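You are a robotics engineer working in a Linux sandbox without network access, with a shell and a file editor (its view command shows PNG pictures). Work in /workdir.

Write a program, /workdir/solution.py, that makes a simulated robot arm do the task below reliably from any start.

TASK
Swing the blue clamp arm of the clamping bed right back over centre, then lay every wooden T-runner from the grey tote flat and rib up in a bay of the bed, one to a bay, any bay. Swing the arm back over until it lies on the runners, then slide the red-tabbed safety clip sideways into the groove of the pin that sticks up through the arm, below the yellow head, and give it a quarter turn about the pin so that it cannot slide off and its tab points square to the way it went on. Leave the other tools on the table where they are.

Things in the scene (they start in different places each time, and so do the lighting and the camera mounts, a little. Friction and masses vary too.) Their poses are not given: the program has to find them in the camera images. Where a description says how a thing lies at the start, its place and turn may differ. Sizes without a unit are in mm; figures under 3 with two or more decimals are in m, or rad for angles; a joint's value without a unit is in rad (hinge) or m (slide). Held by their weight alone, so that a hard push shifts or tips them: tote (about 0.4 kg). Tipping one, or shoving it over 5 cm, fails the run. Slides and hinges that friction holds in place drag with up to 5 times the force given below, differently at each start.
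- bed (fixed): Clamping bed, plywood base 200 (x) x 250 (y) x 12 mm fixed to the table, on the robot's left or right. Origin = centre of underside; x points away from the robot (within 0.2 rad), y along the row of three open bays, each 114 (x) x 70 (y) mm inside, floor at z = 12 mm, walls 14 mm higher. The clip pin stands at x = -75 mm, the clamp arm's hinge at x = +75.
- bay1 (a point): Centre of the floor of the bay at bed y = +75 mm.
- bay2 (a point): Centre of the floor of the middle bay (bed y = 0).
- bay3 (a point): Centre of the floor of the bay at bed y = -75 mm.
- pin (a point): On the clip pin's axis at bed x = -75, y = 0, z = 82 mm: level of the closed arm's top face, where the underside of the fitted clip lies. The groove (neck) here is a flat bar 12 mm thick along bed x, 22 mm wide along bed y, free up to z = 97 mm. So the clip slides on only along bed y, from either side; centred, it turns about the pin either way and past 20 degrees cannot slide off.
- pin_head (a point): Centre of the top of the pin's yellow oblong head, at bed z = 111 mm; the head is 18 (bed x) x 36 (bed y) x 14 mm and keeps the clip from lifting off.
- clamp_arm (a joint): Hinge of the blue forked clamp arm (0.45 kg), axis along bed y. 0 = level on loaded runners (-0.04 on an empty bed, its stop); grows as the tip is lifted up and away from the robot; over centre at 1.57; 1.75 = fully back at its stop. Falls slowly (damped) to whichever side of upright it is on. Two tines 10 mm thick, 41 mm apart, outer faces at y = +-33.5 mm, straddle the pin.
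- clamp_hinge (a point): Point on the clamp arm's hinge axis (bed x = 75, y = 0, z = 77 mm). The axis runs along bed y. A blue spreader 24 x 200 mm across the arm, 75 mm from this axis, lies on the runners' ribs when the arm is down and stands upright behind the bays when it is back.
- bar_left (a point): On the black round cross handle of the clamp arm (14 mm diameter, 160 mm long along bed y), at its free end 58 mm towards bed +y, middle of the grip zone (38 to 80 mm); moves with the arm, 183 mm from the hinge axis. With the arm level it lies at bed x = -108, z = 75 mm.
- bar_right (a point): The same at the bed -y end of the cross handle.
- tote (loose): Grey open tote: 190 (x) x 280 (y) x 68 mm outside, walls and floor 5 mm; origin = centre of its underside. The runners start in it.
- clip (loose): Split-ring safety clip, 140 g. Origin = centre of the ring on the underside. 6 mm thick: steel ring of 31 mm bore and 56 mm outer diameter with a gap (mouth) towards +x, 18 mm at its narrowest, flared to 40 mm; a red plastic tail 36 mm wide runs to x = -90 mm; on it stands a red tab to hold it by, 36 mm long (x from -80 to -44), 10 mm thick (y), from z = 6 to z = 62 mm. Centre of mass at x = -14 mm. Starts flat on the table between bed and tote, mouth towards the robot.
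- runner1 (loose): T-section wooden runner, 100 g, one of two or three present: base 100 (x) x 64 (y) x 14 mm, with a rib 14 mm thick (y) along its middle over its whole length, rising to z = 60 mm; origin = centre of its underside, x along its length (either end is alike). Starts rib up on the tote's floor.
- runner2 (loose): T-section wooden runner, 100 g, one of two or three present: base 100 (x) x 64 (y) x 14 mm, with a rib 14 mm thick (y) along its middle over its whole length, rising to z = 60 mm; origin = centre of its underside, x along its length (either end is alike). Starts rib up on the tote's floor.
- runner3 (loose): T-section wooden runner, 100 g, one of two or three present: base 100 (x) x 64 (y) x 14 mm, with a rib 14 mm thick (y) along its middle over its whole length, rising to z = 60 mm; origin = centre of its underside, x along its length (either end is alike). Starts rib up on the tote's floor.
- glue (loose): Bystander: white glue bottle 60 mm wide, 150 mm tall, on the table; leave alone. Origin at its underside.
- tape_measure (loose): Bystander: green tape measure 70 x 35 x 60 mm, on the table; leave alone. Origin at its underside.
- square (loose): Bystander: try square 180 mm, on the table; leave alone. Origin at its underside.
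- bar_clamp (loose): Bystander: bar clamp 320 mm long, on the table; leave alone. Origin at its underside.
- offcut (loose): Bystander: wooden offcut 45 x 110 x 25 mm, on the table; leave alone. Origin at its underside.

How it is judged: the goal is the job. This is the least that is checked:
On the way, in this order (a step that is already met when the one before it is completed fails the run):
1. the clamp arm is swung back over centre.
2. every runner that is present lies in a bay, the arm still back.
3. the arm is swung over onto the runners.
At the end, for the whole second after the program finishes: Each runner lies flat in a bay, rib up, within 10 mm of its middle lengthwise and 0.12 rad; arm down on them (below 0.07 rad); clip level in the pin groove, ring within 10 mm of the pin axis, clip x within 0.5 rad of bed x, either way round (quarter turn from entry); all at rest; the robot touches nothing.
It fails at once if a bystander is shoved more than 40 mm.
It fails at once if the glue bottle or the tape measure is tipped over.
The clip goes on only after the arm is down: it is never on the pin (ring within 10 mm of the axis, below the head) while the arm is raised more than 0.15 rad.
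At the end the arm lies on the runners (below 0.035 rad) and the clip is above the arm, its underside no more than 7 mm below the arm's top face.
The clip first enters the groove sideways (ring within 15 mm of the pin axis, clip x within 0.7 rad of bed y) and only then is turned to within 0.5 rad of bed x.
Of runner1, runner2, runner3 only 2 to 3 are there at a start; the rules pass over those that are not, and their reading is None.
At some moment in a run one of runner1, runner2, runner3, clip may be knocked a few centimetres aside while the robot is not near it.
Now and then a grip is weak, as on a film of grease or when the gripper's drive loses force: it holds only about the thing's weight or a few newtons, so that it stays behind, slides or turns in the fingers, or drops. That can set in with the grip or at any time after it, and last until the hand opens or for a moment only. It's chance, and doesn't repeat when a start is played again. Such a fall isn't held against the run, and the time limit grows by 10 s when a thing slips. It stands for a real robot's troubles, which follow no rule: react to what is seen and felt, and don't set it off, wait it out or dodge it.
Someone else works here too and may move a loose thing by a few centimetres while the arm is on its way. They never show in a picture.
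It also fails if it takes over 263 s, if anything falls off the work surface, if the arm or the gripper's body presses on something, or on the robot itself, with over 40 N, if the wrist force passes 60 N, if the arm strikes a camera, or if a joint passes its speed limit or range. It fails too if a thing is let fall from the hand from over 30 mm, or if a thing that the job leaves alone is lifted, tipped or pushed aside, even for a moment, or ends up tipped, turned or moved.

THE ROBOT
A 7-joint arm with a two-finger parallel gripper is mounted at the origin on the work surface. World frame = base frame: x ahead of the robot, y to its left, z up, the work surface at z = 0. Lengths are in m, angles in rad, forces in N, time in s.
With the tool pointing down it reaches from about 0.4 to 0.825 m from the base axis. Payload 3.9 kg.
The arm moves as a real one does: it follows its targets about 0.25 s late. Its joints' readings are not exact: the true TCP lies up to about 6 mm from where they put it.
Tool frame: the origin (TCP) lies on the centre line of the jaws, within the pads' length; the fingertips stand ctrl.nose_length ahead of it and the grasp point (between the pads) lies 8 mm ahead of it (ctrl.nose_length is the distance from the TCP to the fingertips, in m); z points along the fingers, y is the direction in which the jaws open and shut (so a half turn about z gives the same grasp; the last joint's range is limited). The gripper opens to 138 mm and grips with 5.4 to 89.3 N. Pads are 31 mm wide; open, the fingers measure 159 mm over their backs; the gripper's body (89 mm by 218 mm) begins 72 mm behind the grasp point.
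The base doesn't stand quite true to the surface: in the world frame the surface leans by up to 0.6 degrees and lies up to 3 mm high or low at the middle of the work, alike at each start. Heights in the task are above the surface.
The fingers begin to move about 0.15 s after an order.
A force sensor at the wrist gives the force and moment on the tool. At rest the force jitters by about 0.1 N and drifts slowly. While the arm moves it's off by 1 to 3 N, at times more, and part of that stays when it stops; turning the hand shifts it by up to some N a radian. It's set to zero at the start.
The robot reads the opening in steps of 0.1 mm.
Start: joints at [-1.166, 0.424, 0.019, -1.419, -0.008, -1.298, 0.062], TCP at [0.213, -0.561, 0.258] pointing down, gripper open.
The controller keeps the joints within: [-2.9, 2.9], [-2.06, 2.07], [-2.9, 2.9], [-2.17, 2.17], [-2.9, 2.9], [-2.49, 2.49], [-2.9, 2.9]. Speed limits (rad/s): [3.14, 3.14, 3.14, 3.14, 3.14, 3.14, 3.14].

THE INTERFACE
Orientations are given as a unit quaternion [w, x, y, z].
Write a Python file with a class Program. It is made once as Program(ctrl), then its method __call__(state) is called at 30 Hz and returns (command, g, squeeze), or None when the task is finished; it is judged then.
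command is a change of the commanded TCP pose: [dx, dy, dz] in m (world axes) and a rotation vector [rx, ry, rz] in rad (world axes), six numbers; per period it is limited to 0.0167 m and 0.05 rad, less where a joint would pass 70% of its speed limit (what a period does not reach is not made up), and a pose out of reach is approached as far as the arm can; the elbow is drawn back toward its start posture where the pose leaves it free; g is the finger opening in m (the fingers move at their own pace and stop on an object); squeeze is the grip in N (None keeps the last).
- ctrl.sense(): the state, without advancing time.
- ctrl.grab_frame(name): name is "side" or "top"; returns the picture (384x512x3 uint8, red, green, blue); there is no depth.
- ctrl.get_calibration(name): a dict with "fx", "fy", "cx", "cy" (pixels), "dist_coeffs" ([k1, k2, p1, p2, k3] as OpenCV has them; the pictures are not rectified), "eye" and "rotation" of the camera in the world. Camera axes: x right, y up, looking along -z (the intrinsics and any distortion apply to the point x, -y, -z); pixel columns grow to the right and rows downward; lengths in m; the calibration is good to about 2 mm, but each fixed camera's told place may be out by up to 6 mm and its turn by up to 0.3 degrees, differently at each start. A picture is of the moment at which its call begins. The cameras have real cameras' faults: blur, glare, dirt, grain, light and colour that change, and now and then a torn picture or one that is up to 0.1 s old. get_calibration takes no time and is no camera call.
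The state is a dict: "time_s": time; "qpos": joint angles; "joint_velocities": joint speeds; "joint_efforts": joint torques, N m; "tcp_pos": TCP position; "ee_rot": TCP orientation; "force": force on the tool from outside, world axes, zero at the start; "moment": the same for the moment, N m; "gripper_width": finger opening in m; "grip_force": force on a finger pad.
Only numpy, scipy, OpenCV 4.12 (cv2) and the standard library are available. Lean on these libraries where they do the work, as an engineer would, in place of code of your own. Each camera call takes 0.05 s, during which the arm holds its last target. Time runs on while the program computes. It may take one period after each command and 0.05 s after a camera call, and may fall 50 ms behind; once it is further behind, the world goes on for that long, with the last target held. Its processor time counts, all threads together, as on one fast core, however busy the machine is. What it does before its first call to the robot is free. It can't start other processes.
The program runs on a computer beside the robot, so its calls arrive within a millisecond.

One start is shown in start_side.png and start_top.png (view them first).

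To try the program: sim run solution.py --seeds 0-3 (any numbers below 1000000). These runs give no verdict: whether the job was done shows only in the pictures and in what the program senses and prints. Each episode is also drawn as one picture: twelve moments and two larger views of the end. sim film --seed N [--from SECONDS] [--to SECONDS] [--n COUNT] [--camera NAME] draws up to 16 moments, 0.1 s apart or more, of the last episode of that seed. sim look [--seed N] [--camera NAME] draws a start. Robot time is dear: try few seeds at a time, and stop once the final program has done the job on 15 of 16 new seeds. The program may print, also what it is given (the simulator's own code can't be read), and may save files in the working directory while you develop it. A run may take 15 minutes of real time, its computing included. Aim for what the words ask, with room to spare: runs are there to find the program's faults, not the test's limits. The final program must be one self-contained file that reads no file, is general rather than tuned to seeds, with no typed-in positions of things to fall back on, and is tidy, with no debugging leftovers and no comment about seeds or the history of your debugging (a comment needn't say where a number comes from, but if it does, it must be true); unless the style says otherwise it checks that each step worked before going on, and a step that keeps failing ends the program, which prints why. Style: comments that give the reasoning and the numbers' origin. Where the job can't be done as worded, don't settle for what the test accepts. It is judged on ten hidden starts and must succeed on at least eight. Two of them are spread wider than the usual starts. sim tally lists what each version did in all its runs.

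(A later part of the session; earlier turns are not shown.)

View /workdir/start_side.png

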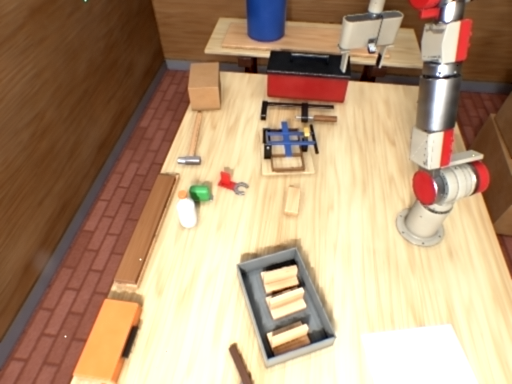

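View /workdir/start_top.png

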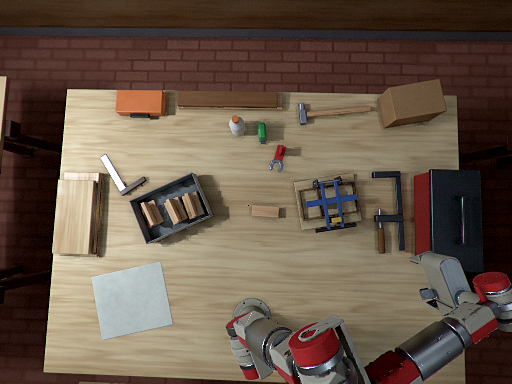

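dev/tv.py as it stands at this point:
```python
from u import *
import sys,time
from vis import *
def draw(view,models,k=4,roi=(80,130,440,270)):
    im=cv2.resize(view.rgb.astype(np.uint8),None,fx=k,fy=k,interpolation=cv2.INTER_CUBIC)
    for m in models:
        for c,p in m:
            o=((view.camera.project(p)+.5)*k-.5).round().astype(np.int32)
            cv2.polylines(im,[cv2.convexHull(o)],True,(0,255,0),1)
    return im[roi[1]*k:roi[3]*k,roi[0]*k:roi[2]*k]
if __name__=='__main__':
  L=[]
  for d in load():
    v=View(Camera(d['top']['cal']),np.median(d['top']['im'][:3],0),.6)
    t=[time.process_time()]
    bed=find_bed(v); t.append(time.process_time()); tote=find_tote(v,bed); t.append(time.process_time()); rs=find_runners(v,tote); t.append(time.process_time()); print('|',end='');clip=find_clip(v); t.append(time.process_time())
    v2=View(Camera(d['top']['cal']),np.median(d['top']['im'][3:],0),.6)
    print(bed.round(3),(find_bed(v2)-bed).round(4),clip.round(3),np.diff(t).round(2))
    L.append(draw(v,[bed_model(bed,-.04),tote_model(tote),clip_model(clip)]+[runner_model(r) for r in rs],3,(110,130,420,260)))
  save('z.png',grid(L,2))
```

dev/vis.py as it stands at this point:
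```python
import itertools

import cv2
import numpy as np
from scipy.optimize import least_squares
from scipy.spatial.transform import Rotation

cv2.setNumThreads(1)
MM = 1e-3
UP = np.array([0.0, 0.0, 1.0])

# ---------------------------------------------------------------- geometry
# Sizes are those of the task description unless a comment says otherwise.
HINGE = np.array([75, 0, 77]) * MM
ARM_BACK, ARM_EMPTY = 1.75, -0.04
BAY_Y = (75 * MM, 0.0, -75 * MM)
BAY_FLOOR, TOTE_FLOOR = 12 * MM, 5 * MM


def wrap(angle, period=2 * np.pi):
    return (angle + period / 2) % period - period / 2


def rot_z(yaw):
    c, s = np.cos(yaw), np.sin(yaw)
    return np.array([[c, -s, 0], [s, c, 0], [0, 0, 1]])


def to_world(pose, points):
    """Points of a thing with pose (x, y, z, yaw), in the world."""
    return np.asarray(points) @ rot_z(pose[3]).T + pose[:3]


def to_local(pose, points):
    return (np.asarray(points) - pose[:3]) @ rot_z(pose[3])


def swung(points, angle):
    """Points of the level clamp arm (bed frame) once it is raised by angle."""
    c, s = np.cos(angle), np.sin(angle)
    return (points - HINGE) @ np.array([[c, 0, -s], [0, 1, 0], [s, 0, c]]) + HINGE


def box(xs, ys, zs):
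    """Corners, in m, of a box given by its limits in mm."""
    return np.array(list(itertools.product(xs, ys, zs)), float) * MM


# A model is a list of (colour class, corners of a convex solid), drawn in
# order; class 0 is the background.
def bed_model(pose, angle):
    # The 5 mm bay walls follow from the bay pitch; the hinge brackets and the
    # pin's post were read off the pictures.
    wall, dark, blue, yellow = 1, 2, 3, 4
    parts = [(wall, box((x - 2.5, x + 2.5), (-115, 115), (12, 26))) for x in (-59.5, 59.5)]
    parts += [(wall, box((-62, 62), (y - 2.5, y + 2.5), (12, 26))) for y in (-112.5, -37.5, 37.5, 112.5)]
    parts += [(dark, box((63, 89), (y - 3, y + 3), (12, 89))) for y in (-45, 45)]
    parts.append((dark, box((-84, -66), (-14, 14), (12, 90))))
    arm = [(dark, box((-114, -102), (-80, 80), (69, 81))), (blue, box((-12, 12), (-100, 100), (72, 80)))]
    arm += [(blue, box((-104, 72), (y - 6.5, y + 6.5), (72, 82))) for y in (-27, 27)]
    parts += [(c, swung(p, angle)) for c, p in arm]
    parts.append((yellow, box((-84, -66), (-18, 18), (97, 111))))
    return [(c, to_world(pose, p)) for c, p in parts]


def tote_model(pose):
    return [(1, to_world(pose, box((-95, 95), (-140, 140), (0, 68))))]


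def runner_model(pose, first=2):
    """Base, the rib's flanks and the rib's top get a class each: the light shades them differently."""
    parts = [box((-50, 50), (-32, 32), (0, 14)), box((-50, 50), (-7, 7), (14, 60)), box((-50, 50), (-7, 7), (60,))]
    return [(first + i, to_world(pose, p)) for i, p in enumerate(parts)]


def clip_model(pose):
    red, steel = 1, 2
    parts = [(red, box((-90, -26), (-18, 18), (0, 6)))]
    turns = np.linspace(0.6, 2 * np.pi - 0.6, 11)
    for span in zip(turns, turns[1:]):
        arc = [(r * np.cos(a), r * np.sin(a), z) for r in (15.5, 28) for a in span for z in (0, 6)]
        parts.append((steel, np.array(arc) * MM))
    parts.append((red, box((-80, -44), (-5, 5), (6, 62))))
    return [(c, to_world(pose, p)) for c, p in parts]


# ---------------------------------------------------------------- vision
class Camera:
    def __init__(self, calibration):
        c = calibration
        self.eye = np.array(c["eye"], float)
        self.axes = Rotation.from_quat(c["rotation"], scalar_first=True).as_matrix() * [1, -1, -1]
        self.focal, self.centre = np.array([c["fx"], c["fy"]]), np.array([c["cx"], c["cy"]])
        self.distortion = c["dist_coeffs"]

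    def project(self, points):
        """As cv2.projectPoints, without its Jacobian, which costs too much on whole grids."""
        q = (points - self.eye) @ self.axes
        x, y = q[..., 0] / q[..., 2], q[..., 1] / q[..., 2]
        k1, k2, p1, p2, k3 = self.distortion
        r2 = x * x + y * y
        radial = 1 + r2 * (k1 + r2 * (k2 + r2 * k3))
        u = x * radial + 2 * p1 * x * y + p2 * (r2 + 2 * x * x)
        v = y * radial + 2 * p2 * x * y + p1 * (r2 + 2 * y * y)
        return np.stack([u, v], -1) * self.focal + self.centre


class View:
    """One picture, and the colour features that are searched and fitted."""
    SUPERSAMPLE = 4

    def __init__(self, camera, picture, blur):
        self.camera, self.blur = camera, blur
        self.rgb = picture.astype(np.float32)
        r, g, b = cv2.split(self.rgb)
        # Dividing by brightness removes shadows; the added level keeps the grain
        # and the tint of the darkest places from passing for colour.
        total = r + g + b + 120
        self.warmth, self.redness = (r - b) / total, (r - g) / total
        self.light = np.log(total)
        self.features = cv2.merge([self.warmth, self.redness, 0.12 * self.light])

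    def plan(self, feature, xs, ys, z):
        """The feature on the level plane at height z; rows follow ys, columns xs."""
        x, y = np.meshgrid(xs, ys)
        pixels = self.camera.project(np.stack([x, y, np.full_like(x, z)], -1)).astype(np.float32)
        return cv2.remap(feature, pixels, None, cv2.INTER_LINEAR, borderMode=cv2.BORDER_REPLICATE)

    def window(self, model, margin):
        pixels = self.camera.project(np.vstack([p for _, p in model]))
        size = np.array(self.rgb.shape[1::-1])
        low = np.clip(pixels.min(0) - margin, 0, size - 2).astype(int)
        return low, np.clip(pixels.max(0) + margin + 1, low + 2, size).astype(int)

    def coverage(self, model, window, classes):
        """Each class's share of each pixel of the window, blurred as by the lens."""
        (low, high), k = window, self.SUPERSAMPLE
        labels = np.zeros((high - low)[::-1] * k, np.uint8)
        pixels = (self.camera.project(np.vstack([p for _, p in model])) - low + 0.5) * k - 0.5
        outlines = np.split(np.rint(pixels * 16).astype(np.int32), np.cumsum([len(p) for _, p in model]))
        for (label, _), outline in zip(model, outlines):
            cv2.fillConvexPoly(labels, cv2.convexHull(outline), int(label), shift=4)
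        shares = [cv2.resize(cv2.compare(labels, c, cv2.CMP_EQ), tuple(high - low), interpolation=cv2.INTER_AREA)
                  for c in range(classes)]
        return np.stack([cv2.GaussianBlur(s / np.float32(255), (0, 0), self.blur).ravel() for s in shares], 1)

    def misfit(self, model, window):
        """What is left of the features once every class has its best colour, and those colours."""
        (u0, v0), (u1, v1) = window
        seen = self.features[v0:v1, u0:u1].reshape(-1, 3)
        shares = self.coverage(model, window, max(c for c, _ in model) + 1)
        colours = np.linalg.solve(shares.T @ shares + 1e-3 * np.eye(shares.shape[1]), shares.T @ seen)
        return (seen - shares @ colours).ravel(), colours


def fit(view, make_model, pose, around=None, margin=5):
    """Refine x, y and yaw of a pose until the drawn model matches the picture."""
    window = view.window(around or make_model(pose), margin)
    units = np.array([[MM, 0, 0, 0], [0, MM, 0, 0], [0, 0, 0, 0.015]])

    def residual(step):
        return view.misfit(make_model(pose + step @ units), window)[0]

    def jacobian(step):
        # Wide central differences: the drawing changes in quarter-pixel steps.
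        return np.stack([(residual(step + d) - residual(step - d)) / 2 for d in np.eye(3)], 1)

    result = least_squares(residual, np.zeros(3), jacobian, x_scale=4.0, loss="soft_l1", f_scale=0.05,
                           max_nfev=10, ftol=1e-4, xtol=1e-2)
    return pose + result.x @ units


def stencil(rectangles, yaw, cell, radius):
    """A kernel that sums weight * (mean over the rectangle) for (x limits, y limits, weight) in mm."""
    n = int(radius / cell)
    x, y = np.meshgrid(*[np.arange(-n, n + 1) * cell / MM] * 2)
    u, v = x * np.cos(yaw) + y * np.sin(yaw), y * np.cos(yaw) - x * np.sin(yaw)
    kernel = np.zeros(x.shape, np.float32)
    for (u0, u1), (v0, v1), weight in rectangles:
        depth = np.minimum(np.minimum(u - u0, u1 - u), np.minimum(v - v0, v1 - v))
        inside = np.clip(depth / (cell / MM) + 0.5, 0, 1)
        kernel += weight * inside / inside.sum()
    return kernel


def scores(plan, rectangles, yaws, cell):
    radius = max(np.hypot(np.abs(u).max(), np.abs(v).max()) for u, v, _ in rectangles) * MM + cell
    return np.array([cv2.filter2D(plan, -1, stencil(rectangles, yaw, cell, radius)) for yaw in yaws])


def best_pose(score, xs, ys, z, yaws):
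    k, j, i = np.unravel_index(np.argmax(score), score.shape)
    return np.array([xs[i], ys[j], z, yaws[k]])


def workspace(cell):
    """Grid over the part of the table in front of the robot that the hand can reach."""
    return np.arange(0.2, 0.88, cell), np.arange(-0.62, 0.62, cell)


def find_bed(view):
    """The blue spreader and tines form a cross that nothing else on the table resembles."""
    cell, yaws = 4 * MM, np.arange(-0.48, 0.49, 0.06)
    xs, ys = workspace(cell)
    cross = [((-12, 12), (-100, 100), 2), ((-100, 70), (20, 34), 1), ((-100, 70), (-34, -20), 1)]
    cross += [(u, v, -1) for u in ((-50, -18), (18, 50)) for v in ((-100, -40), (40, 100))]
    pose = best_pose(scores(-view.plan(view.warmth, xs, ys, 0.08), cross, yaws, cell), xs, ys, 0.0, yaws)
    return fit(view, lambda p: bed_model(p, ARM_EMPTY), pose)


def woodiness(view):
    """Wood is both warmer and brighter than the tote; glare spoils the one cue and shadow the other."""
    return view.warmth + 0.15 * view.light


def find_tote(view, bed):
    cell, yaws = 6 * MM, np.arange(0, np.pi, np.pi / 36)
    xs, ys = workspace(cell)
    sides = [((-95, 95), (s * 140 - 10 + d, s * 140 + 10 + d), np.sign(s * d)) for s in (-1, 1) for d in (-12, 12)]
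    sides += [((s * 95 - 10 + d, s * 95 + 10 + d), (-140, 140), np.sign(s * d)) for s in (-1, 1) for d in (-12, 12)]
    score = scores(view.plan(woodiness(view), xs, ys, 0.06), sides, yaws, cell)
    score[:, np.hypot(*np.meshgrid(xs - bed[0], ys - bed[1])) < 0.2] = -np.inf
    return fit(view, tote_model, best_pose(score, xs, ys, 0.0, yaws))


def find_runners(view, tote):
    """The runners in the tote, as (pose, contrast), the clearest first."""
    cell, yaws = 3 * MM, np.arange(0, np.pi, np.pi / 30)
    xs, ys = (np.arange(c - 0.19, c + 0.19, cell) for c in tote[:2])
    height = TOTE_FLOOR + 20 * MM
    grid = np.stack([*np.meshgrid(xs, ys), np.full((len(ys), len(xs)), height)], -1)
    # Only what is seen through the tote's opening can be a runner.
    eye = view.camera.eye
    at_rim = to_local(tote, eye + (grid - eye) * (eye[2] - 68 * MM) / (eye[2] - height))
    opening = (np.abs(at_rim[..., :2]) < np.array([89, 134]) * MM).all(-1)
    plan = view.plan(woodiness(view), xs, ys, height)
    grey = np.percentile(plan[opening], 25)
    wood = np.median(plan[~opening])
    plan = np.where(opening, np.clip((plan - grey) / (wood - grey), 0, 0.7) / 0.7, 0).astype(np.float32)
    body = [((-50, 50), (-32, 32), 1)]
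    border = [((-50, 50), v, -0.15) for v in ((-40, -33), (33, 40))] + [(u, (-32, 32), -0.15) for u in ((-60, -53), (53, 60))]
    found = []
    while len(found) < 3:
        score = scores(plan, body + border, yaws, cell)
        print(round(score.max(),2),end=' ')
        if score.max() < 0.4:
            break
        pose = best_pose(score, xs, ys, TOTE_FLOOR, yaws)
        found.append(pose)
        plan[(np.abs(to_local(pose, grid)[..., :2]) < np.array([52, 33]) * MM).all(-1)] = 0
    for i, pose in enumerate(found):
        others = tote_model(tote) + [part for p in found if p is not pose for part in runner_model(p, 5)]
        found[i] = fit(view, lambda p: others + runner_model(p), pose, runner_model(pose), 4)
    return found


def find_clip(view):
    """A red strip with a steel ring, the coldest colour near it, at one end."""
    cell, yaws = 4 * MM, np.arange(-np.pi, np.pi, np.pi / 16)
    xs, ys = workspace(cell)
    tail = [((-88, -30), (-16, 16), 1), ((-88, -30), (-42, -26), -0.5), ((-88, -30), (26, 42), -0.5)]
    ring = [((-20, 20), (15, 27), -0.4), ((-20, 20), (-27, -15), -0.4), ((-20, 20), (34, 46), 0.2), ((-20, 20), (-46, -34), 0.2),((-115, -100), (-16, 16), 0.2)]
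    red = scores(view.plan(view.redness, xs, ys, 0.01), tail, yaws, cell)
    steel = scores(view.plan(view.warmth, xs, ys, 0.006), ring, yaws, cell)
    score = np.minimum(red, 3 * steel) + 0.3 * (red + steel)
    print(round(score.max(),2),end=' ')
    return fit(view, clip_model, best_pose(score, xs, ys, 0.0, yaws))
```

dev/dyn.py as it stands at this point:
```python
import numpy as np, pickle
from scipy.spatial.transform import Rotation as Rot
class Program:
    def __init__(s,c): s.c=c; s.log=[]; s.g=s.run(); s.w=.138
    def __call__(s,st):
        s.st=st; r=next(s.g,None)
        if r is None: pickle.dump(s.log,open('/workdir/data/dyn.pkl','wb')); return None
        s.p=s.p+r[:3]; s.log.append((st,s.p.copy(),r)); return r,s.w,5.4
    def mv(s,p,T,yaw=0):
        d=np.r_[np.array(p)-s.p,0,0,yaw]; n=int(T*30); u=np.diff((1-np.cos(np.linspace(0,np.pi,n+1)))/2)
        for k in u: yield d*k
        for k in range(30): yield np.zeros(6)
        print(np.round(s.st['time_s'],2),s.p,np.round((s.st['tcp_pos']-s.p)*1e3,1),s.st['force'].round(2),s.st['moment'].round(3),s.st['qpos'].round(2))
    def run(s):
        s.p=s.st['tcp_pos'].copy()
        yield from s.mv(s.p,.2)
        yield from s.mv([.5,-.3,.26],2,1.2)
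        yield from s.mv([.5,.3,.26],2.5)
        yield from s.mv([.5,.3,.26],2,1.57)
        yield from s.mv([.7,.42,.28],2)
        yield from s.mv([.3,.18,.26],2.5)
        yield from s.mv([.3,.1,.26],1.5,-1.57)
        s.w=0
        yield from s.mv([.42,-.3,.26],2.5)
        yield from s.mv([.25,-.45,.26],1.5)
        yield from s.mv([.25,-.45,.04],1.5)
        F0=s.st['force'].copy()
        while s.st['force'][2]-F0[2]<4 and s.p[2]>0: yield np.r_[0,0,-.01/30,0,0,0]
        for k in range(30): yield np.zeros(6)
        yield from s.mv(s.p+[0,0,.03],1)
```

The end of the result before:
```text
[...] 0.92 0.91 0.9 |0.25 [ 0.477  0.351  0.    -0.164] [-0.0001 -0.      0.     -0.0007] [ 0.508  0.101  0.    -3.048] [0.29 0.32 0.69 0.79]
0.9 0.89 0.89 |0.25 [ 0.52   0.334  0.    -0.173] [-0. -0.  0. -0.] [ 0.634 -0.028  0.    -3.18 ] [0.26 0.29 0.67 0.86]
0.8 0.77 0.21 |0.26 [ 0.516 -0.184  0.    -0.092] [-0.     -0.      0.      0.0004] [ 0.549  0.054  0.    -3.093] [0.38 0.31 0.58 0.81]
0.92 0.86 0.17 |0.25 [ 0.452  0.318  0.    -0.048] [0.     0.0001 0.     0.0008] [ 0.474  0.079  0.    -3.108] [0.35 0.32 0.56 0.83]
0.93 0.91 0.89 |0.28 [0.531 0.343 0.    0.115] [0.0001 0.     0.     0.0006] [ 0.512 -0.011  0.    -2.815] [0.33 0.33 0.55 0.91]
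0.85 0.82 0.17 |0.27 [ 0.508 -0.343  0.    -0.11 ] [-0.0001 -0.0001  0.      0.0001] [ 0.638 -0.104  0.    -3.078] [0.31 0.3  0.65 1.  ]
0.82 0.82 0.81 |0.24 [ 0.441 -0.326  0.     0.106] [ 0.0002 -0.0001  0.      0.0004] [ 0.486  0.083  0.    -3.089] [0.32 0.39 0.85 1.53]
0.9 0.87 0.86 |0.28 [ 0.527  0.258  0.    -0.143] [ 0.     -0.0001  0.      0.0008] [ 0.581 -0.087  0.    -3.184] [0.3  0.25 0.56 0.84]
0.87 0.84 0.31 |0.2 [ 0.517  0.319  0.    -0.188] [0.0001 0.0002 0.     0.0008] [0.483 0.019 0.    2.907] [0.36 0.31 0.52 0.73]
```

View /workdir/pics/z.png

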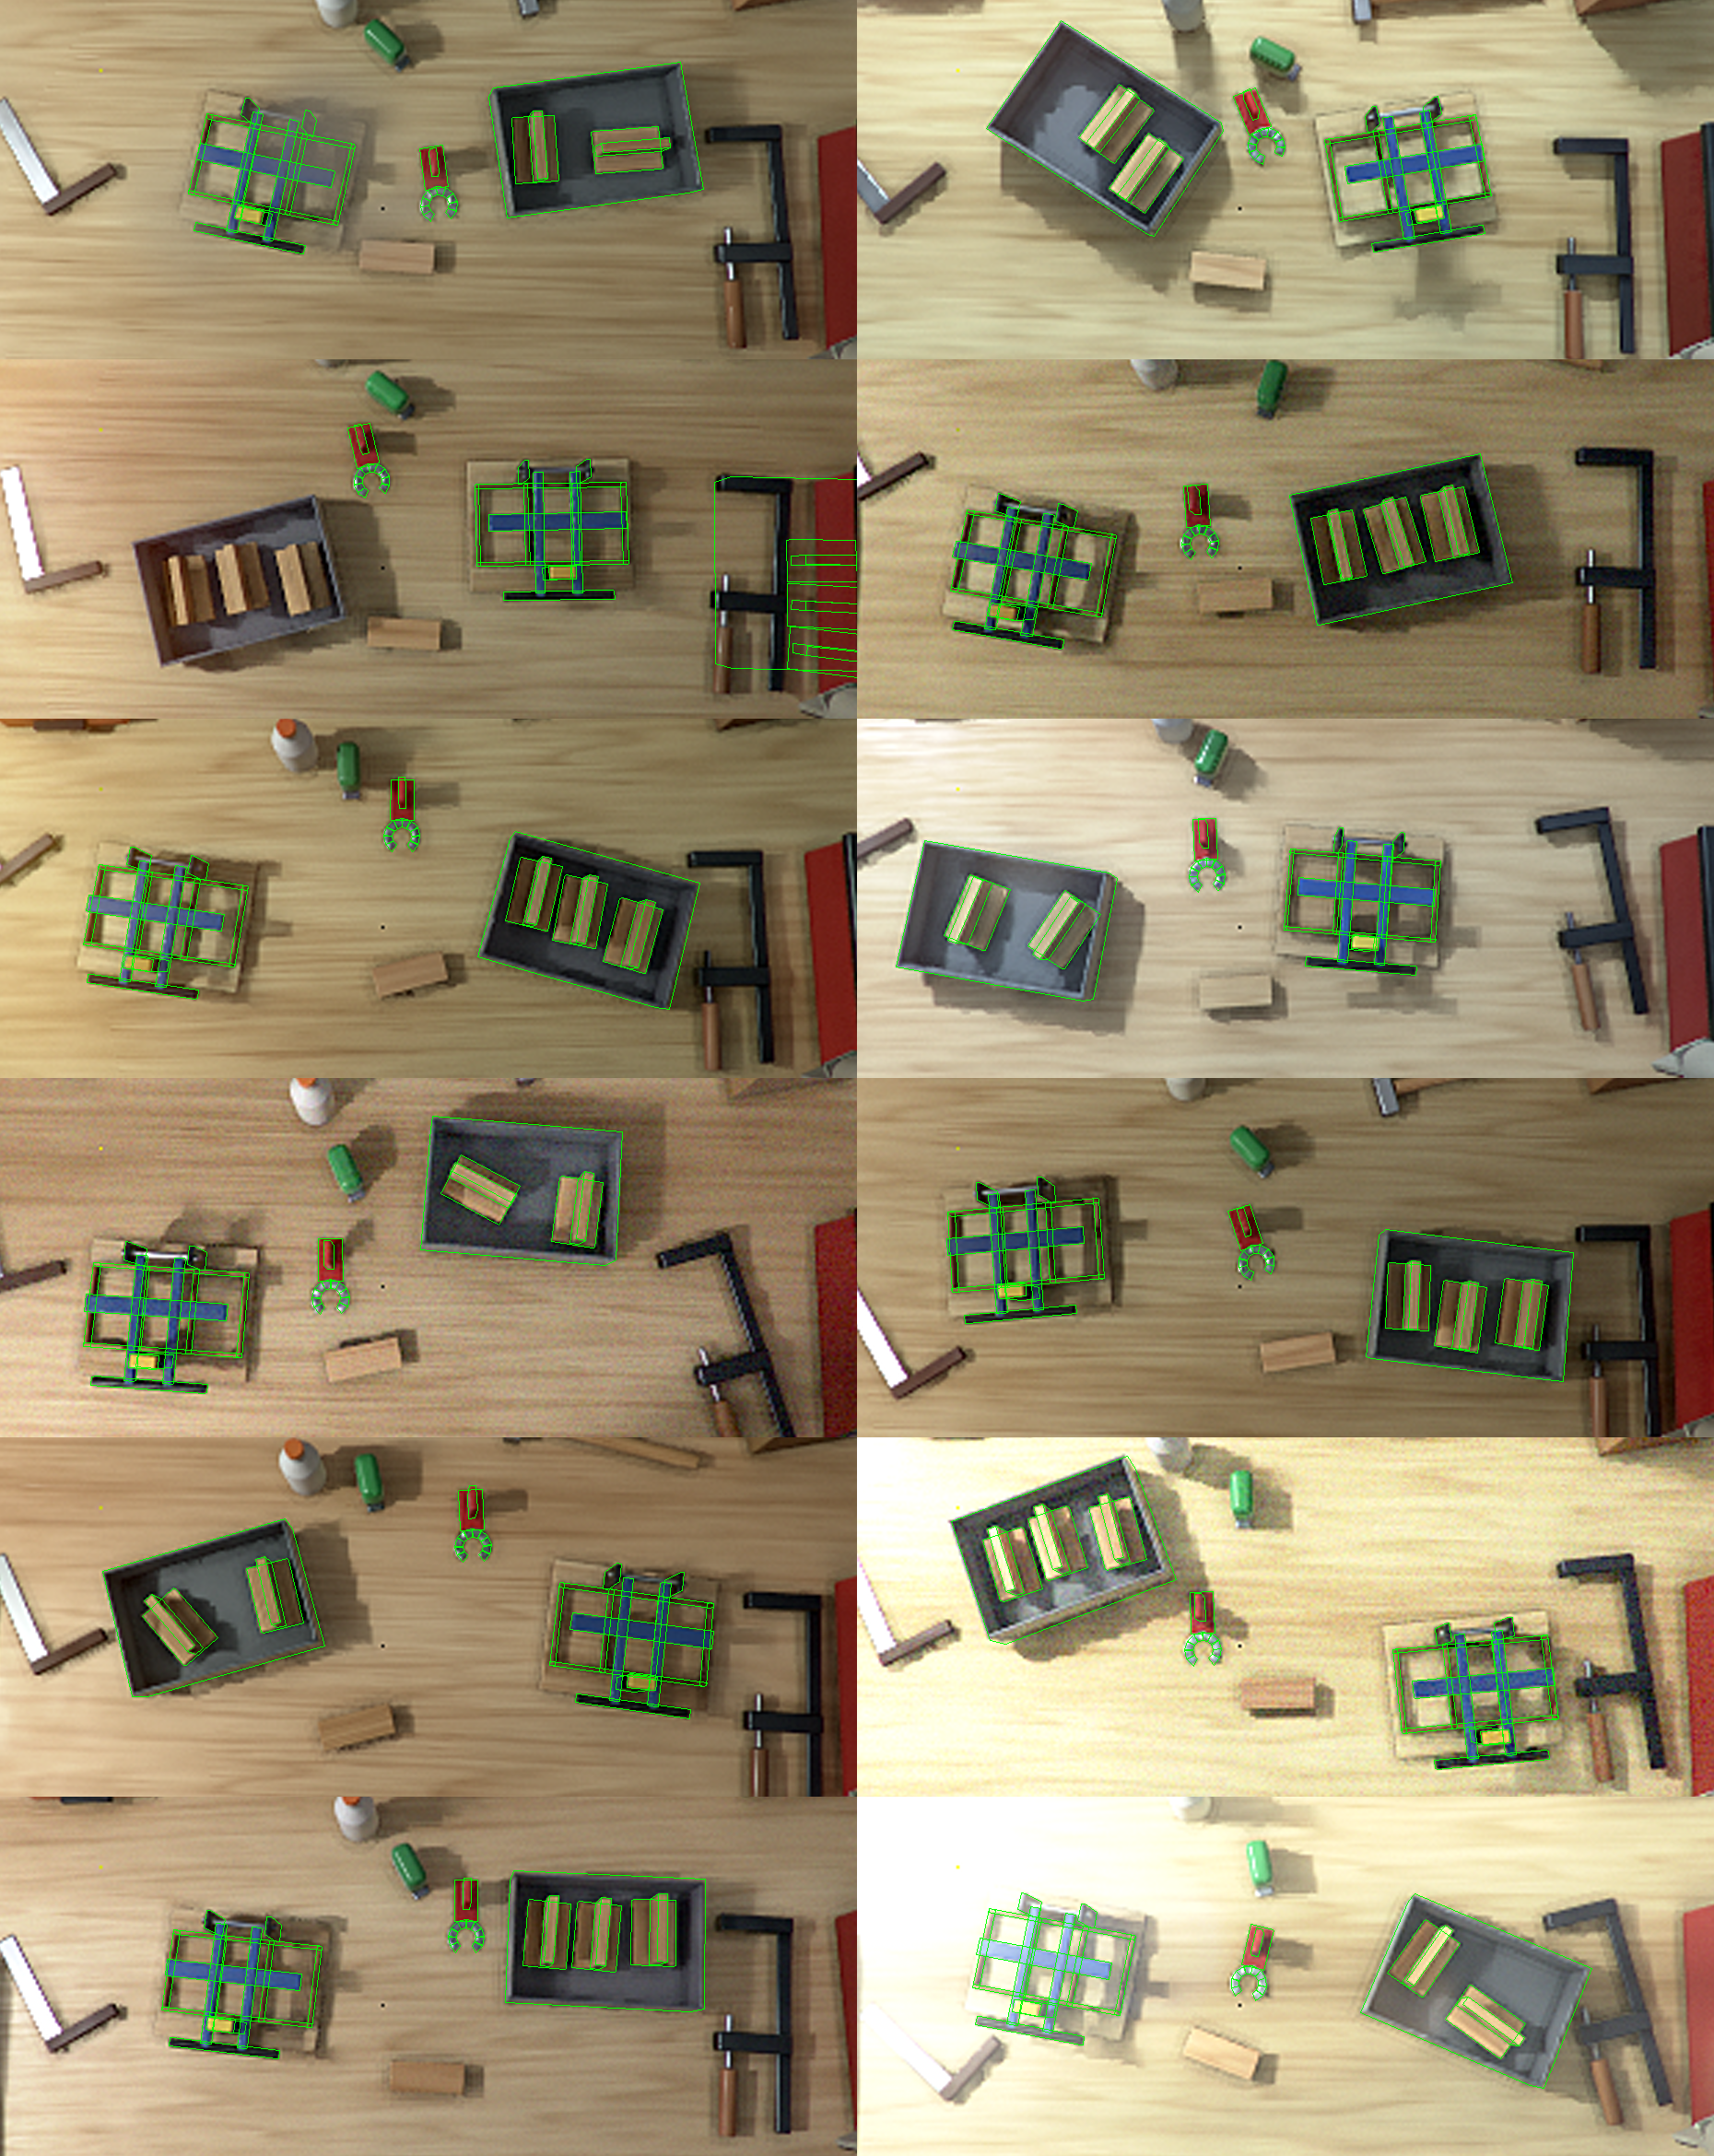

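```bash
cd /workdir/dev; python3 - <<'E'
s=open('vis.py').read()
a=s.index('    sides = [((-95'); b=s.index('    score[:, np.hypot')
s=s[:a]+'''    plan = view.plan(view.warmth + 0.4 * view.light, xs, ys, 0.06)
    # The tote is darker and colder than the table along all four sides.
    sides = [[((-95, 95), (y + d - 10, y + d + 10), np.sign(y * d)) for d in (-12, 12)] for y in (-140, 140)]
    sides += [[((x + d - 10, x + d + 10), (-140, 140), np.sign(x * d)) for d in (-12, 12)] for x in (-95, 95)]
    steps = np.array([scores(plan, side, yaws, cell) for side in sides])
    score = steps.min(0) + 0.3 * steps.mean(0)
'''+s[b:]
open('vis.py','w').write(s)
E
OMP_NUM_THREADS=1 python3 tv.py
cat > e1_tail.py <<'E'

import pickle
def down(yaw): return Rotation.from_euler('z',yaw)*Rotation.from_euler('x',np.pi)
class Program:
    def __init__(s,c): s.c=c; s.log=[]; s.g=s.run(); s.w=.138; s.sq=5.4; s.k=1
    def __call__(s,st):
        s.st=st; r=next(s.g,None)
        if r is None: pickle.dump(s.log,open('/workdir/data/dyn.pkl','wb')); return None
        s.p=s.p+r[:3]; s.log.append((st,s.p.copy(),r)); return r,s.w,s.sq
    def wait(s,T,tiny=1e-7):
        for k in range(int(T*30)):
            s.k=-s.k; yield np.r_[0,0,tiny*s.k,0,0,0]
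    def rep(s,t=''):
        e=(Rotation.from_quat(s.st['ee_rot'],scalar_first=True)*down(s.yaw).inv()).as_rotvec()
        print(t,np.round(s.st['time_s'],2),(s.p*1e3).round(1),np.round((s.st['tcp_pos']-s.p)*1e3,2),e.round(4),s.st['force'].round(2),s.st['moment'].round(3),round(s.st['gripper_width']*1e3,1),round(s.st['grip_force'],1))
    def mv(s,p,T,yaw=None,w=.8):
        yaw=s.yaw if yaw is None else yaw
        d=np.r_[np.array(p)-s.p,0,0,yaw-s.yaw]; s.yaw=yaw; n=int(T*30); u=np.diff((1-np.cos(np.linspace(0,np.pi,n+1)))/2)
        for k in u: yield d*k
        yield from s.wait(w)
    def run(s):
        c=s.c
        s.p=s.st['tcp_pos'].copy(); x=Rotation.from_quat(s.st['ee_rot'],scalar_first=True).apply([1,0,0]); s.yaw=np.arctan2(x[1],x[0])
        s.rep(); yield from s.wait(1); s.rep('tiny')
        v=View(Camera(c.get_calibration('top')),np.median([c.grab_frame('top') for i in range(3)],0),.6)
        bed=find_bed(v); print(bed)
        pin=to_world(bed,[-.075,0,.111]); 
        yield from s.mv([.45,pin[1]/2,.22],2.5,bed[3]); s.rep()
        yield from s.mv(pin+[0,0,.06],1.5); s.rep(); yield from s.wait(1); s.rep(); s.p=s.st['tcp_pos'].copy()
        s.w=0; yield from s.mv(pin+[0,0,.04],1.5); s.rep()
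        F0=s.st['force'].copy()
        while s.st['force'][2]-F0[2]<3 and s.p[2]>.11: yield np.r_[0,0,-.012/30,0,0,0]
        s.rep('touch'); z=s.st['tcp_pos'][2]; yield np.r_[0,0,z+.003-s.p[2],0,0,0]
        for i in range(6): yield from s.wait(.07); s.rep()
        for yaw in (0,np.pi/2,0,-np.pi/2):
            s.w=.075
            yield from s.mv(np.r_[pin[:2],z+.012],1.5,bed[3]+yaw); s.rep('above')
            yield from s.mv(np.r_[pin[:2],z-.011],1.); s.rep('down')
            for k in range(2):
              s.w=0
              for i in range(6): yield from s.wait(.2); s.rep('close')
              s.w=.075; yield from s.wait(.6)
              yield from s.mv(s.p+rot_z(s.yaw)@[0,.005 if k==0 else -.005,0],.5); s.rep('shift')
            yield from s.mv(np.r_[pin[:2],z+.012],.7,w=0)
E
cat vis.py e1_tail.py > e1.py; cd ..; sim run dev/e1.py --seeds 7
```

```text
0.9 0.88 0.16 |0.2 [ 0.534  0.181  0.    -0.195] [ 0.0001  0.0001  0.     -0.0032] [ 0.484 -0.073  0.    -3.001] [0.38 1.25 0.62 0.99]
0.91 0.91 0.19 |0.3 [ 0.544 -0.249  0.     0.179] [-0.      0.      0.      0.0006] [ 0.576 -0.038  0.    -2.74 ] [0.39 0.97 0.62 0.89]
0.9 0.86 0.71 |0.27 [ 0.523 -0.25   0.     0.029] [ 0.     -0.      0.     -0.0005] [ 0.588  0.026  0.    -2.896] [0.4  0.96 0.87 0.8 ]
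0.92 0.91 0.91 |0.25 [ 0.477  0.351  0.    -0.164] [-0.0001 -0.      0.     -0.0007] [ 0.508  0.101  0.    -3.048] [0.3  0.98 0.63 0.95]
0.9 0.89 0.89 |0.25 [ 0.52   0.334  0.    -0.173] [-0. -0.  0. -0.] [ 0.634 -0.028  0.    -3.18 ] [0.28 0.97 0.63 0.73]
0.8 0.77 0.21 |0.26 [ 0.516 -0.184  0.    -0.092] [-0.     -0.      0.      0.0004] [ 0.549  0.054  0.    -3.093] [0.39 1.04 0.63 1.27]
0.92 0.86 0.17 |0.25 [ 0.452  0.318  0.    -0.048] [0.     0.0001 0.     0.0008] [ 0.474  0.079  0.    -3.108] [0.3  1.13 0.59 1.04]
0.93 0.91 0.89 |0.28 [0.531 0.343 0.    0.115] [0.0001 0.     0.     0.0006] [ 0.512 -0.011  0.    -2.815] [0.37 1.53 0.74 0.84]
0.85 0.82 0.17 |0.27 [ 0.508 -0.343  0.    -0.11 ] [-0.0001 -0.0001  0.      0.0001] [ 0.638 -0.104  0.    -3.078] [0.34 1.11 0.74 1.05]
0.83 0.83 0.81 |0.24 [ 0.441 -0.326  0.     0.106] [ 0.0002 -0.0001  0.      0.0004] [ 0.486  0.083  0.    -3.089] [0.33 1.13 0.73 1.28]
0.91 0.87 0.86 |0.28 [ 0.527  0.258  0.    -0.143] [ 0.     -0.0001  0.      0.0008] [ 0.581 -0.087  0.    -3.184] [0.34 1.16 0.67 1.71]
0.87 0.85 0.31 |0.2 [ 0.517  0.319  0.    -0.188] [0.0001 0.0002 0.     0.0008] [0.483 0.019 0.    2.907] [0.39 1.19 0.7  1.68]
seed 7: ran (58.73 s, 0.38 s of it while the program computed)
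  peaks (forces smoothed over 0.04 s; joint_speed as a share of its limit): {'wrist_N': 14.36, 'joint_speed': 0.44}; upsets: ['runner3 knocked at 29.2 s']
  printed:
     0.0 [ 217.8 -554.7  253.8] [0. 0. 0.] [ 0.0119 -0.0005 -0.    ] [0. 0. 0.] [-0.008  0.005  0.014] 137.6 0.0
    tiny 1.0 [ 217.8 -554.7  253.8] [0.27 0.09 0.04] [ 0.0118 -0.0007  0.0003] [ 0.51  0.33 -0.02] [ 0.024 -0.052  0.001] 137.6 0.0
    [ 0.5074957  -0.3430068   0.         -0.11065618]
     4.82 [ 450.  -167.4  220. ] [-5.08 -6.37  3.56] [-0.0002  0.0005 -0.0117] [-0.04  0.5  -0.07] [ 0.037 -0.062  0.014] 137.6 0.0
     7.12 [ 433.  -334.7  171. ] [-4.13 -5.24  3.73] [ 0.0003 -0.0001 -0.0095] [0.1  0.44 0.04] [ 0.058 -0.056  0.008] 137.6 0.0
     8.12 [ 433.  -334.7  171. ] [-4.81 -6.25  3.69] [ 0.     -0.0001 -0.0117] [0.2  0.63 0.21] [ 0.039 -0.049  0.015] 137.6 0.0
     10.42 [ 433.  -334.7  151. ] [-0.16  0.09 -0.09] [ 0.0002  0.0002 -0.0123] [0.13 0.35 0.12] [ 0.03  -0.059  0.012] 0.5 0.0
    touch 12.99 [ 433.  -334.7  120.2] [ 0.07 -0.08  3.59] [-0.0001 -0.0001 -0.0118] [-0.09  0.98  4.36] [0.356 0.235 0.01 ] 0.5 2.0
     13.09 [ 433.  -334.7  126.8] [ 0.06 -0.06 -3.05] [-0.0001 -0.     -0.0116] [-1.29  2.3   9.68] [0.497 0.247 0.016] 0.5 4.6
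     13.16 [ 433.  -334.7  126.8] [ 0.06 -0.06 -3.05] [-0.0002 -0.     -0.0116] [-1.04  2.15  9.48] [0.477 0.236 0.006] 0.5 4.7
     13.22 [ 433.  -334.7  126.8] [ 0.05 -0.06 -3.05] [-0.0002  0.0001 -0.0116] [-0.59  1.68  8.82] [ 0.352  0.091 -0.004] 0.5 4.4
     13.29 [ 433.  -334.7  126.8] [ 0.05 -0.05 -3.03] [-0.0001  0.0003 -0.0116] [0.66 0.78 7.56] [ 0.18  -0.117 -0.009] 0.5 3.6
     13.36 [ 433.  -334.7  126.8] [ 0.05 -0.05 -3.03] [-0.0002  0.0003 -0.0116] [0.63 0.72 7.52] [ 0.149 -0.152 -0.   ] 0.5 3.7
     13.42 [ 433.  -334.7  126.8] [ 0.05 -0.05 -3.03] [-0.0002  0.0003 -0.0116] [0.65 0.77 7.47] [ 0.134 -0.142  0.009] 0.5 3.7
    above 15.72 [ 433.  -334.7  135.8] [-0.12 -0.12 -0.  ] [-0.0002  0.0001 -0.0118] [ 0.31  0.19 -0.21] [ 0.036 -0.049 -0.003] 75.0 0.0
    down 17.52 [ 433.  -334.7  112.8] [0.06 0.07 0.01] [ 0.     -0.0001 -0.0115] [ 0.12  0.13 -0.24] [ 0.037 -0.062 -0.001] 75.0 0.0
    close 17.73 [ 433.  -334.7  112.8] [ 0.1   0.12 -0.01] [ 0.     -0.0001 -0.0114] [-0.01  0.19 -0.09] [ 0.043 -0.053 -0.007] 69.1 0.0
    close 17.92 [ 433.  -334.7  112.8] [ 0.2   0.58 -0.05] [ 0.0011 -0.0002 -0.0071] [0.53 1.72 0.78] [0.381 0.007 0.022] 36.0 5.4
    close 18.12 [ 433.  -334.7  112.8] [ 0.19  0.57 -0.05] [ 0.0009 -0.0002 -0.0075] [0.18 1.82 0.77] [ 0.349 -0.111  0.084] 36.0 5.4
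    close 18.32 [ 433.  -334.7  112.8] [ 0.18  0.57 -0.05] [ 0.0008 -0.0002 -0.0087] [0.35 1.78 0.53] [ 0.346 -0.12   0.181] 36.0 5.4
    close 18.52 [ 433.  -334.7  112.8] [ 0.18  0.56 -0.04] [ 0.0008 -0.0002 -0.0096] [0.64 2.02 0.39] [ 0.412 -0.176  0.238] 36.0 5.4
    close 18.73 [ 433.  -334.7  112.8] [ 0.15  0.56 -0.05] [ 0.0009 -0.0002 -0.0111] [0.74 2.15 0.28] [ 0.473 -0.212  0.207] 36.0 5.4
    shift 20.62 [ 433.5 -329.8  112.8] [-0.28 -0.42 -0.02] [-0.0005  0.0003 -0.0121] [ 0.15 -0.03 -0.17] [ 0.051 -0.045  0.003] 75.0 0.0
    close 20.82 [ 433.5 -329.8  112.8] [-0.23 -0.39  0.06] [-0.0006  0.0001 -0.0121] [ 0.17  0.37 -0.05] [ 0.051 -0.055 -0.008] 69.1 0.0
    close 21.02 [ 433.5 -329.8  112.8] [-0.96 -4.37 -0.04] [-0.0012 -0.0072 -0.0195] [2.88 7.29 2.64] [ 1.126 -1.18   0.021] 36.2 5.4
    close 21.22 [ 433.5 -329.8  112.8] [-0.94 -4.25 -0.05] [-0.0033 -0.0052 -0.0195] [ 0.19 -3.28 -3.22] [-0.653 -0.146 -0.006] 36.2 5.4
    close 21.42 [ 433.5 -329.8  112.8] [-1.1  -4.12 -0.11] [-0.0069 -0.0008 -0.0076] [ 0.24 -6.3  -7.55] [-1.18e+00 -1.91e-01 -1.00e-03] 36.0 5.4
    close 21.62 [ 433.5 -329.8  112.8] [-1.14 -4.11 -0.1 ] [-0.0072 -0.0006 -0.0059] [ 0.59 -6.1  -8.27] [-1.161 -0.236  0.006] 36.0 5.4
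    close 21.82 [ 433.5 -329.8  112.8] [-1.14 -4.11 -0.1 ] [-0.0072 -0.0006 -0.0059] [ 0.82 -6.29 -8.24] [-1.134 -0.271 -0.006] 36.0 5.4
    shift 23.72 [ 433.  -334.7  112.8] [ 0.15  0.46 -0.1 ] [ 0.0007  0.     -0.0111] [-0.03  0.36 -0.19] [ 0.048 -0.064  0.001] 75.0 0.0
    above 26.72 [ 433.  -334.7  135.8] [-0.59  0.28  1.86] [-0.002  -0.0014 -0.0498] [ 0.05 -0.28 -0.04] [ 0.053 -0.042  0.007] 75.0 0.0
    down 28.52 [ 433.  -334.7  112.8] [-1.12  0.78 -0.76] [ 0.0013  0.002  -0.0502] [-0.3  -0.04  0.2 ] [ 0.038 -0.042  0.001] 75.0 0.0
    close 28.72 [ 433.  -334.7  112.8] [-1.75  1.22 -1.23] [ 0.002   0.0031 -0.0502] [-0.24  0.08 -0.18] [ 0.051 -0.02  -0.   ] 69.1 0.0
    close 28.92 [ 433.  -334.7  112.8] [-2.5   1.47 -1.34] [ 0.0027  0.0056 -0.048 ] [-4.03 -0.31  3.14] [0.095 0.726 0.151] 19.8 1.4
    close 29.12 [ 433.  -334.7  112.8] [-2.79  1.41 -1.52] [ 0.0034  0.0058 -0.0498] [-4.44  2.01 -2.03] [0.442 0.858 0.159] 19.2 5.4
    close 29.32 [ 433.  -334.7  112.8] [-2.78  1.39 -1.51] [ 0.0038  0.006  -0.0505] [-5.53  2.81 -2.86] [0.594 1.051 0.17 ] 19.2 5.4
    close 29.52 [ 433.  -334.7  112.8] [-2.79  1.35 -1.47] [ 0.0038  0.0059 -0.0508] [-5.49  3.01 -2.55] [0.653 1.073 0.149] 19.2 5.4
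    close 29.72 [ 433.  -334.7  112.8] [-2.79  1.34 -1.47] [ 0.0038  0.0059 -0.0508] [-5.66  2.9  -2.62] [0.661 1.116 0.149] 19.2 5.4
    shift 31.62 [ 428.  -334.2  112.8] [-0.11  0.08 -0.17] [ 0.0003  0.0003 -0.0503] [-0.21 -0.32  0.04] [ 0.049 -0.045  0.006] 75.0 0.0
    close 31.82 [ 428.  -334.2  112.8] [-0.28  0.19 -0.11] [ 0.0003  0.0003 -0.0503] [-0.24 -0.03 -0.08] [ 0.047 -0.038  0.023] 69.1 0.0
    close 32.02 [ 428.  -334.2  112.8] [ 1.64 -0.27 -0.13] [-0.0017 -0.0064 -0.0467] [ 1.3   3.46 -0.63] [ 0.903 -0.865  0.259] 19.4 2.6
    close 32.22 [ 428.  -334.2  112.8] [ 1.75 -0.26 -0.01] [-0.0029 -0.0056 -0.0462] [ 1.86  0.19 -1.63] [ 0.132 -0.462  0.154] 19.1 5.4
    close 32.42 [ 428.  -334.2  112.8] [ 1.72 -0.24  0.03] [-0.0028 -0.0055 -0.0475] [ 4.63 -1.55 -4.21] [-0.229 -1.015  0.183] 19.1 5.4
    close 32.62 [ 428.  -334.2  112.8] [ 1.71 -0.23  0.04] [-0.003  -0.0058 -0.0484] [ 5.15 -2.16 -5.39] [-0.348 -1.133  0.167] 19.2 5.5
    close 32.83 [ 428.  -334.2  112.8] [ 1.7  -0.22  0.05] [-0.0031 -0.0061 -0.0492] [ 5.73 -2.54 -6.53] [-0.441 -1.241  0.163] 19.2 5.5
    shift 34.72 [ 433.  -334.7  112.8] [-0.01 -0.01 -0.01] [ 0.     -0.     -0.0509] [-0.49  0.07 -0.05] [ 0.067 -0.029  0.015] 75.0 0.0
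    above 37.72 [ 433.  -334.7  135.8] [ 1.08 -0.82 -0.79] [-0.0002  0.0007 -0.0122] [0.82 0.45 0.22] [ 0.052 -0.038  0.004] 75.0 0.0
    down 39.52 [ 433.  -334.7  112.8] [-0.42  0.21 -2.03] [ 0.0018  0.0032 -0.0117] [ 0.3   0.07 -0.09] [ 0.048 -0.054  0.011] 75.0 0.0
    close 39.72 [ 433.  -334.7  112.8] [-0.54  0.32 -2.31] [ 0.0022  0.0038 -0.0118] [-0.14  0.17  0.27] [ 0.038 -0.061  0.015] 69.1 0.0
    close 39.92 [ 433.  -334.7  112.8] [-0.24  0.58 -1.14] [ 0.0017  0.0018 -0.003 ] [ 0.31  0.9  -1.56] [ 0.129 -0.039  0.037] 36.0 5.4
    close 40.12 [ 433.  -334.7  112.8] [-0.25  0.59 -1.11] [ 0.0012  0.0014 -0.0054] [ 0.56  0.46 -4.96] [ 0.062 -0.131  0.252] 36.0 5.4
    close 40.33 [ 433.  -334.7  112.8] [-0.24  0.57 -1.04] [ 0.0012  0.001  -0.0092] [ 0.47  0.4  -6.83] [ 0.083 -0.164  0.234] 36.0 5.4
    close 40.52 [ 433.  -334.7  112.8] [-0.23  0.56 -0.95] [ 0.0013  0.0008 -0.0113] [ 0.94  0.62 -9.5 ] [ 0.143 -0.16   0.168] 36.0 5.4
    close 40.72 [ 433.  -334.7  112.8] [-0.23  0.55 -0.77] [ 0.0013  0.0007 -0.013 ] [  0.38   0.98 -10.72] [ 0.181 -0.169  0.08 ] 36.0 5.4
    shift 42.62 [ 433.5 -329.8  112.8] [ 0.21  0.32 -0.01] [ 0.    -0.    -0.011] [ 0.12  0.19 -0.25] [ 0.039 -0.058  0.01 ] 75.0 0.0
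    close 42.82 [ 433.5 -329.8  112.8] [ 0.03  0.08 -0.02] [ 0.     -0.0001 -0.0116] [-0.04 -0.03 -0.08] [ 0.023 -0.05  -0.005] 69.1 0.0
    close 43.02 [ 433.5 -329.8  112.8] [-0.73 -4.42 -0.08] [-0.0025 -0.0066 -0.0241] [2.49 4.84 1.46] [ 1.161 -1.027  0.019] 36.3 4.9
    close 43.22 [ 433.5 -329.8  112.8] [-0.67 -4.32 -0.09] [-0.0037 -0.0049 -0.0233] [ 0.69 -2.09 -2.34] [-0.516 -0.211 -0.023] 36.3 5.4
    close 43.42 [ 433.5 -329.8  112.8] [-0.77 -4.24 -0.11] [-0.0052 -0.0021 -0.0162] [ 1.21 -4.89 -4.58] [-0.865 -0.383  0.015] 36.2 5.4
    close 43.62 [ 433.5 -329.8  112.8] [-0.93 -4.16 -0.15] [-0.0075  0.0008 -0.0055] [ 1.09 -5.55 -5.77] [-1.019 -0.401  0.003] 36.0 5.4
    close 43.82 [ 433.5 -329.8  112.8] [-0.99 -4.11 -0.15] [-0.0085  0.0014 -0.0014] [ 1.38 -6.93 -7.  ] [-1.33e+00 -4.22e-01  1.00e-03] 36.0 5.4
    shift 45.72 [ 433.  -334.7  112.8] [ 0.06 -0.02  0.33] [-0.0005 -0.0009 -0.011 ] [ 0.35  0.35 -0.19] [ 0.046 -0.051  0.003] 75.0 0.0
    above 48.72 [ 433.  -334.7  135.8] [ 0.94 -0.58 -0.75] [0.     0.0012 0.0273] [ 0.54  0.32 -0.06] [ 0.032 -0.049 -0.011] 75.0 0.0
    down 50.52 [ 433.  -334.7  112.8] [-0.44  0.22 -2.12] [0.0018 0.0034 0.0268] [ 0.57 -0.2   0.25] [ 0.022 -0.049 -0.003] 75.0 0.0
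    close 50.72 [ 433.  -334.7  112.8] [-0.51  0.29 -2.23] [0.002  0.0036 0.0268] [ 0.95 -0.03 -0.12] [ 0.019 -0.061  0.007] 69.1 0.0
    close 50.92 [ 433.  -334.7  112.8] [-2.59  0.25 -0.98] [0.0014 0.0079 0.0276] [-6.61  1.3   7.64] [ 0.615  1.683 -0.087] 19.7 4.4
    close 51.12 [ 433.  -334.7  112.8] [-3.16  0.09 -1.19] [0.0046 0.0052 0.0216] [-3.84  3.36 -1.86] [ 0.744  0.91  -0.154] 18.5 5.4
    close 51.32 [ 433.  -334.7  112.8] [-3.15  0.1  -1.18] [0.0044 0.0051 0.0223] [-3.94  3.07 -2.75] [ 0.677  0.947 -0.158] 18.5 5.4
    close 51.52 [ 433.  -334.7  112.8] [-3.14  0.1  -1.18] [0.0043 0.0051 0.0223] [-4.28  2.96 -3.12] [ 0.69   0.97  -0.147] 18.5 5.4
    close 51.72 [ 433.  -334.7  112.8] [-3.13  0.11 -1.17] [0.0043 0.0051 0.0223] [-4.15  3.05 -3.22] [ 0.692  0.97  -0.167] 18.5 5.4
    shift 53.62 [ 437.9 -335.3  112.8] [-0.03  0.    0.12] [-0.0002 -0.0003  0.0268] [0.41 0.01 0.01] [ 0.029 -0.05  -0.004] 75.0 0.0
    close 53.82 [ 437.9 -335.3  112.8] [ 0.13 -0.1   0.01] [-0.0002 -0.0001  0.0269] [ 0.23 -0.07  0.08] [ 0.022 -0.038 -0.002] 69.1 0.0
    close 54.02 [ 437.9 -335.3  112.8] [-6.73  0.3  -0.35] [0.0051 0.0155 0.0232] [-12.8    6.89   7.96] [ 1.122  2.663 -0.151] 20.7 5.8
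    close 54.22 [ 437.9 -335.3  112.8] [-8.12 -1.41 -0.81] [0.0095 0.0137 0.0139] [-9.5   7.    2.23] [ 1.344  2.058 -0.15 ] 18.3 5.6
    close 54.42 [ 437.9 -335.3  112.8] [-7.9  -1.45 -0.82] [0.0101 0.0131 0.0125] [-9.35  6.82  4.05] [ 1.426  2.111 -0.174] 18.7 5.4
    close 54.62 [ 437.9 -335.3  112.8] [-7.74 -1.47 -0.83] [0.0102 0.0131 0.0126] [-9.47  7.27  5.22] [ 1.517  2.113 -0.18 ] 19.0 5.4
    close 54.82 [ 437.9 -335.3  112.8] [-7.52 -1.49 -0.84] [0.0103 0.0131 0.0126] [-9.33  7.44  5.8 ] [ 1.57   2.142 -0.187] 19.4 5.4
    shift 56.72 [ 433.  -334.7  112.8] [-0.02  0.01 -0.02] [-0.0001 -0.      0.0275] [ 0.61 -0.19 -0.29] [ 0.031 -0.052  0.001] 75.0 0.0
seed 7 drawn, picture: /workdir/pics/film_14_7.png
1 run
```

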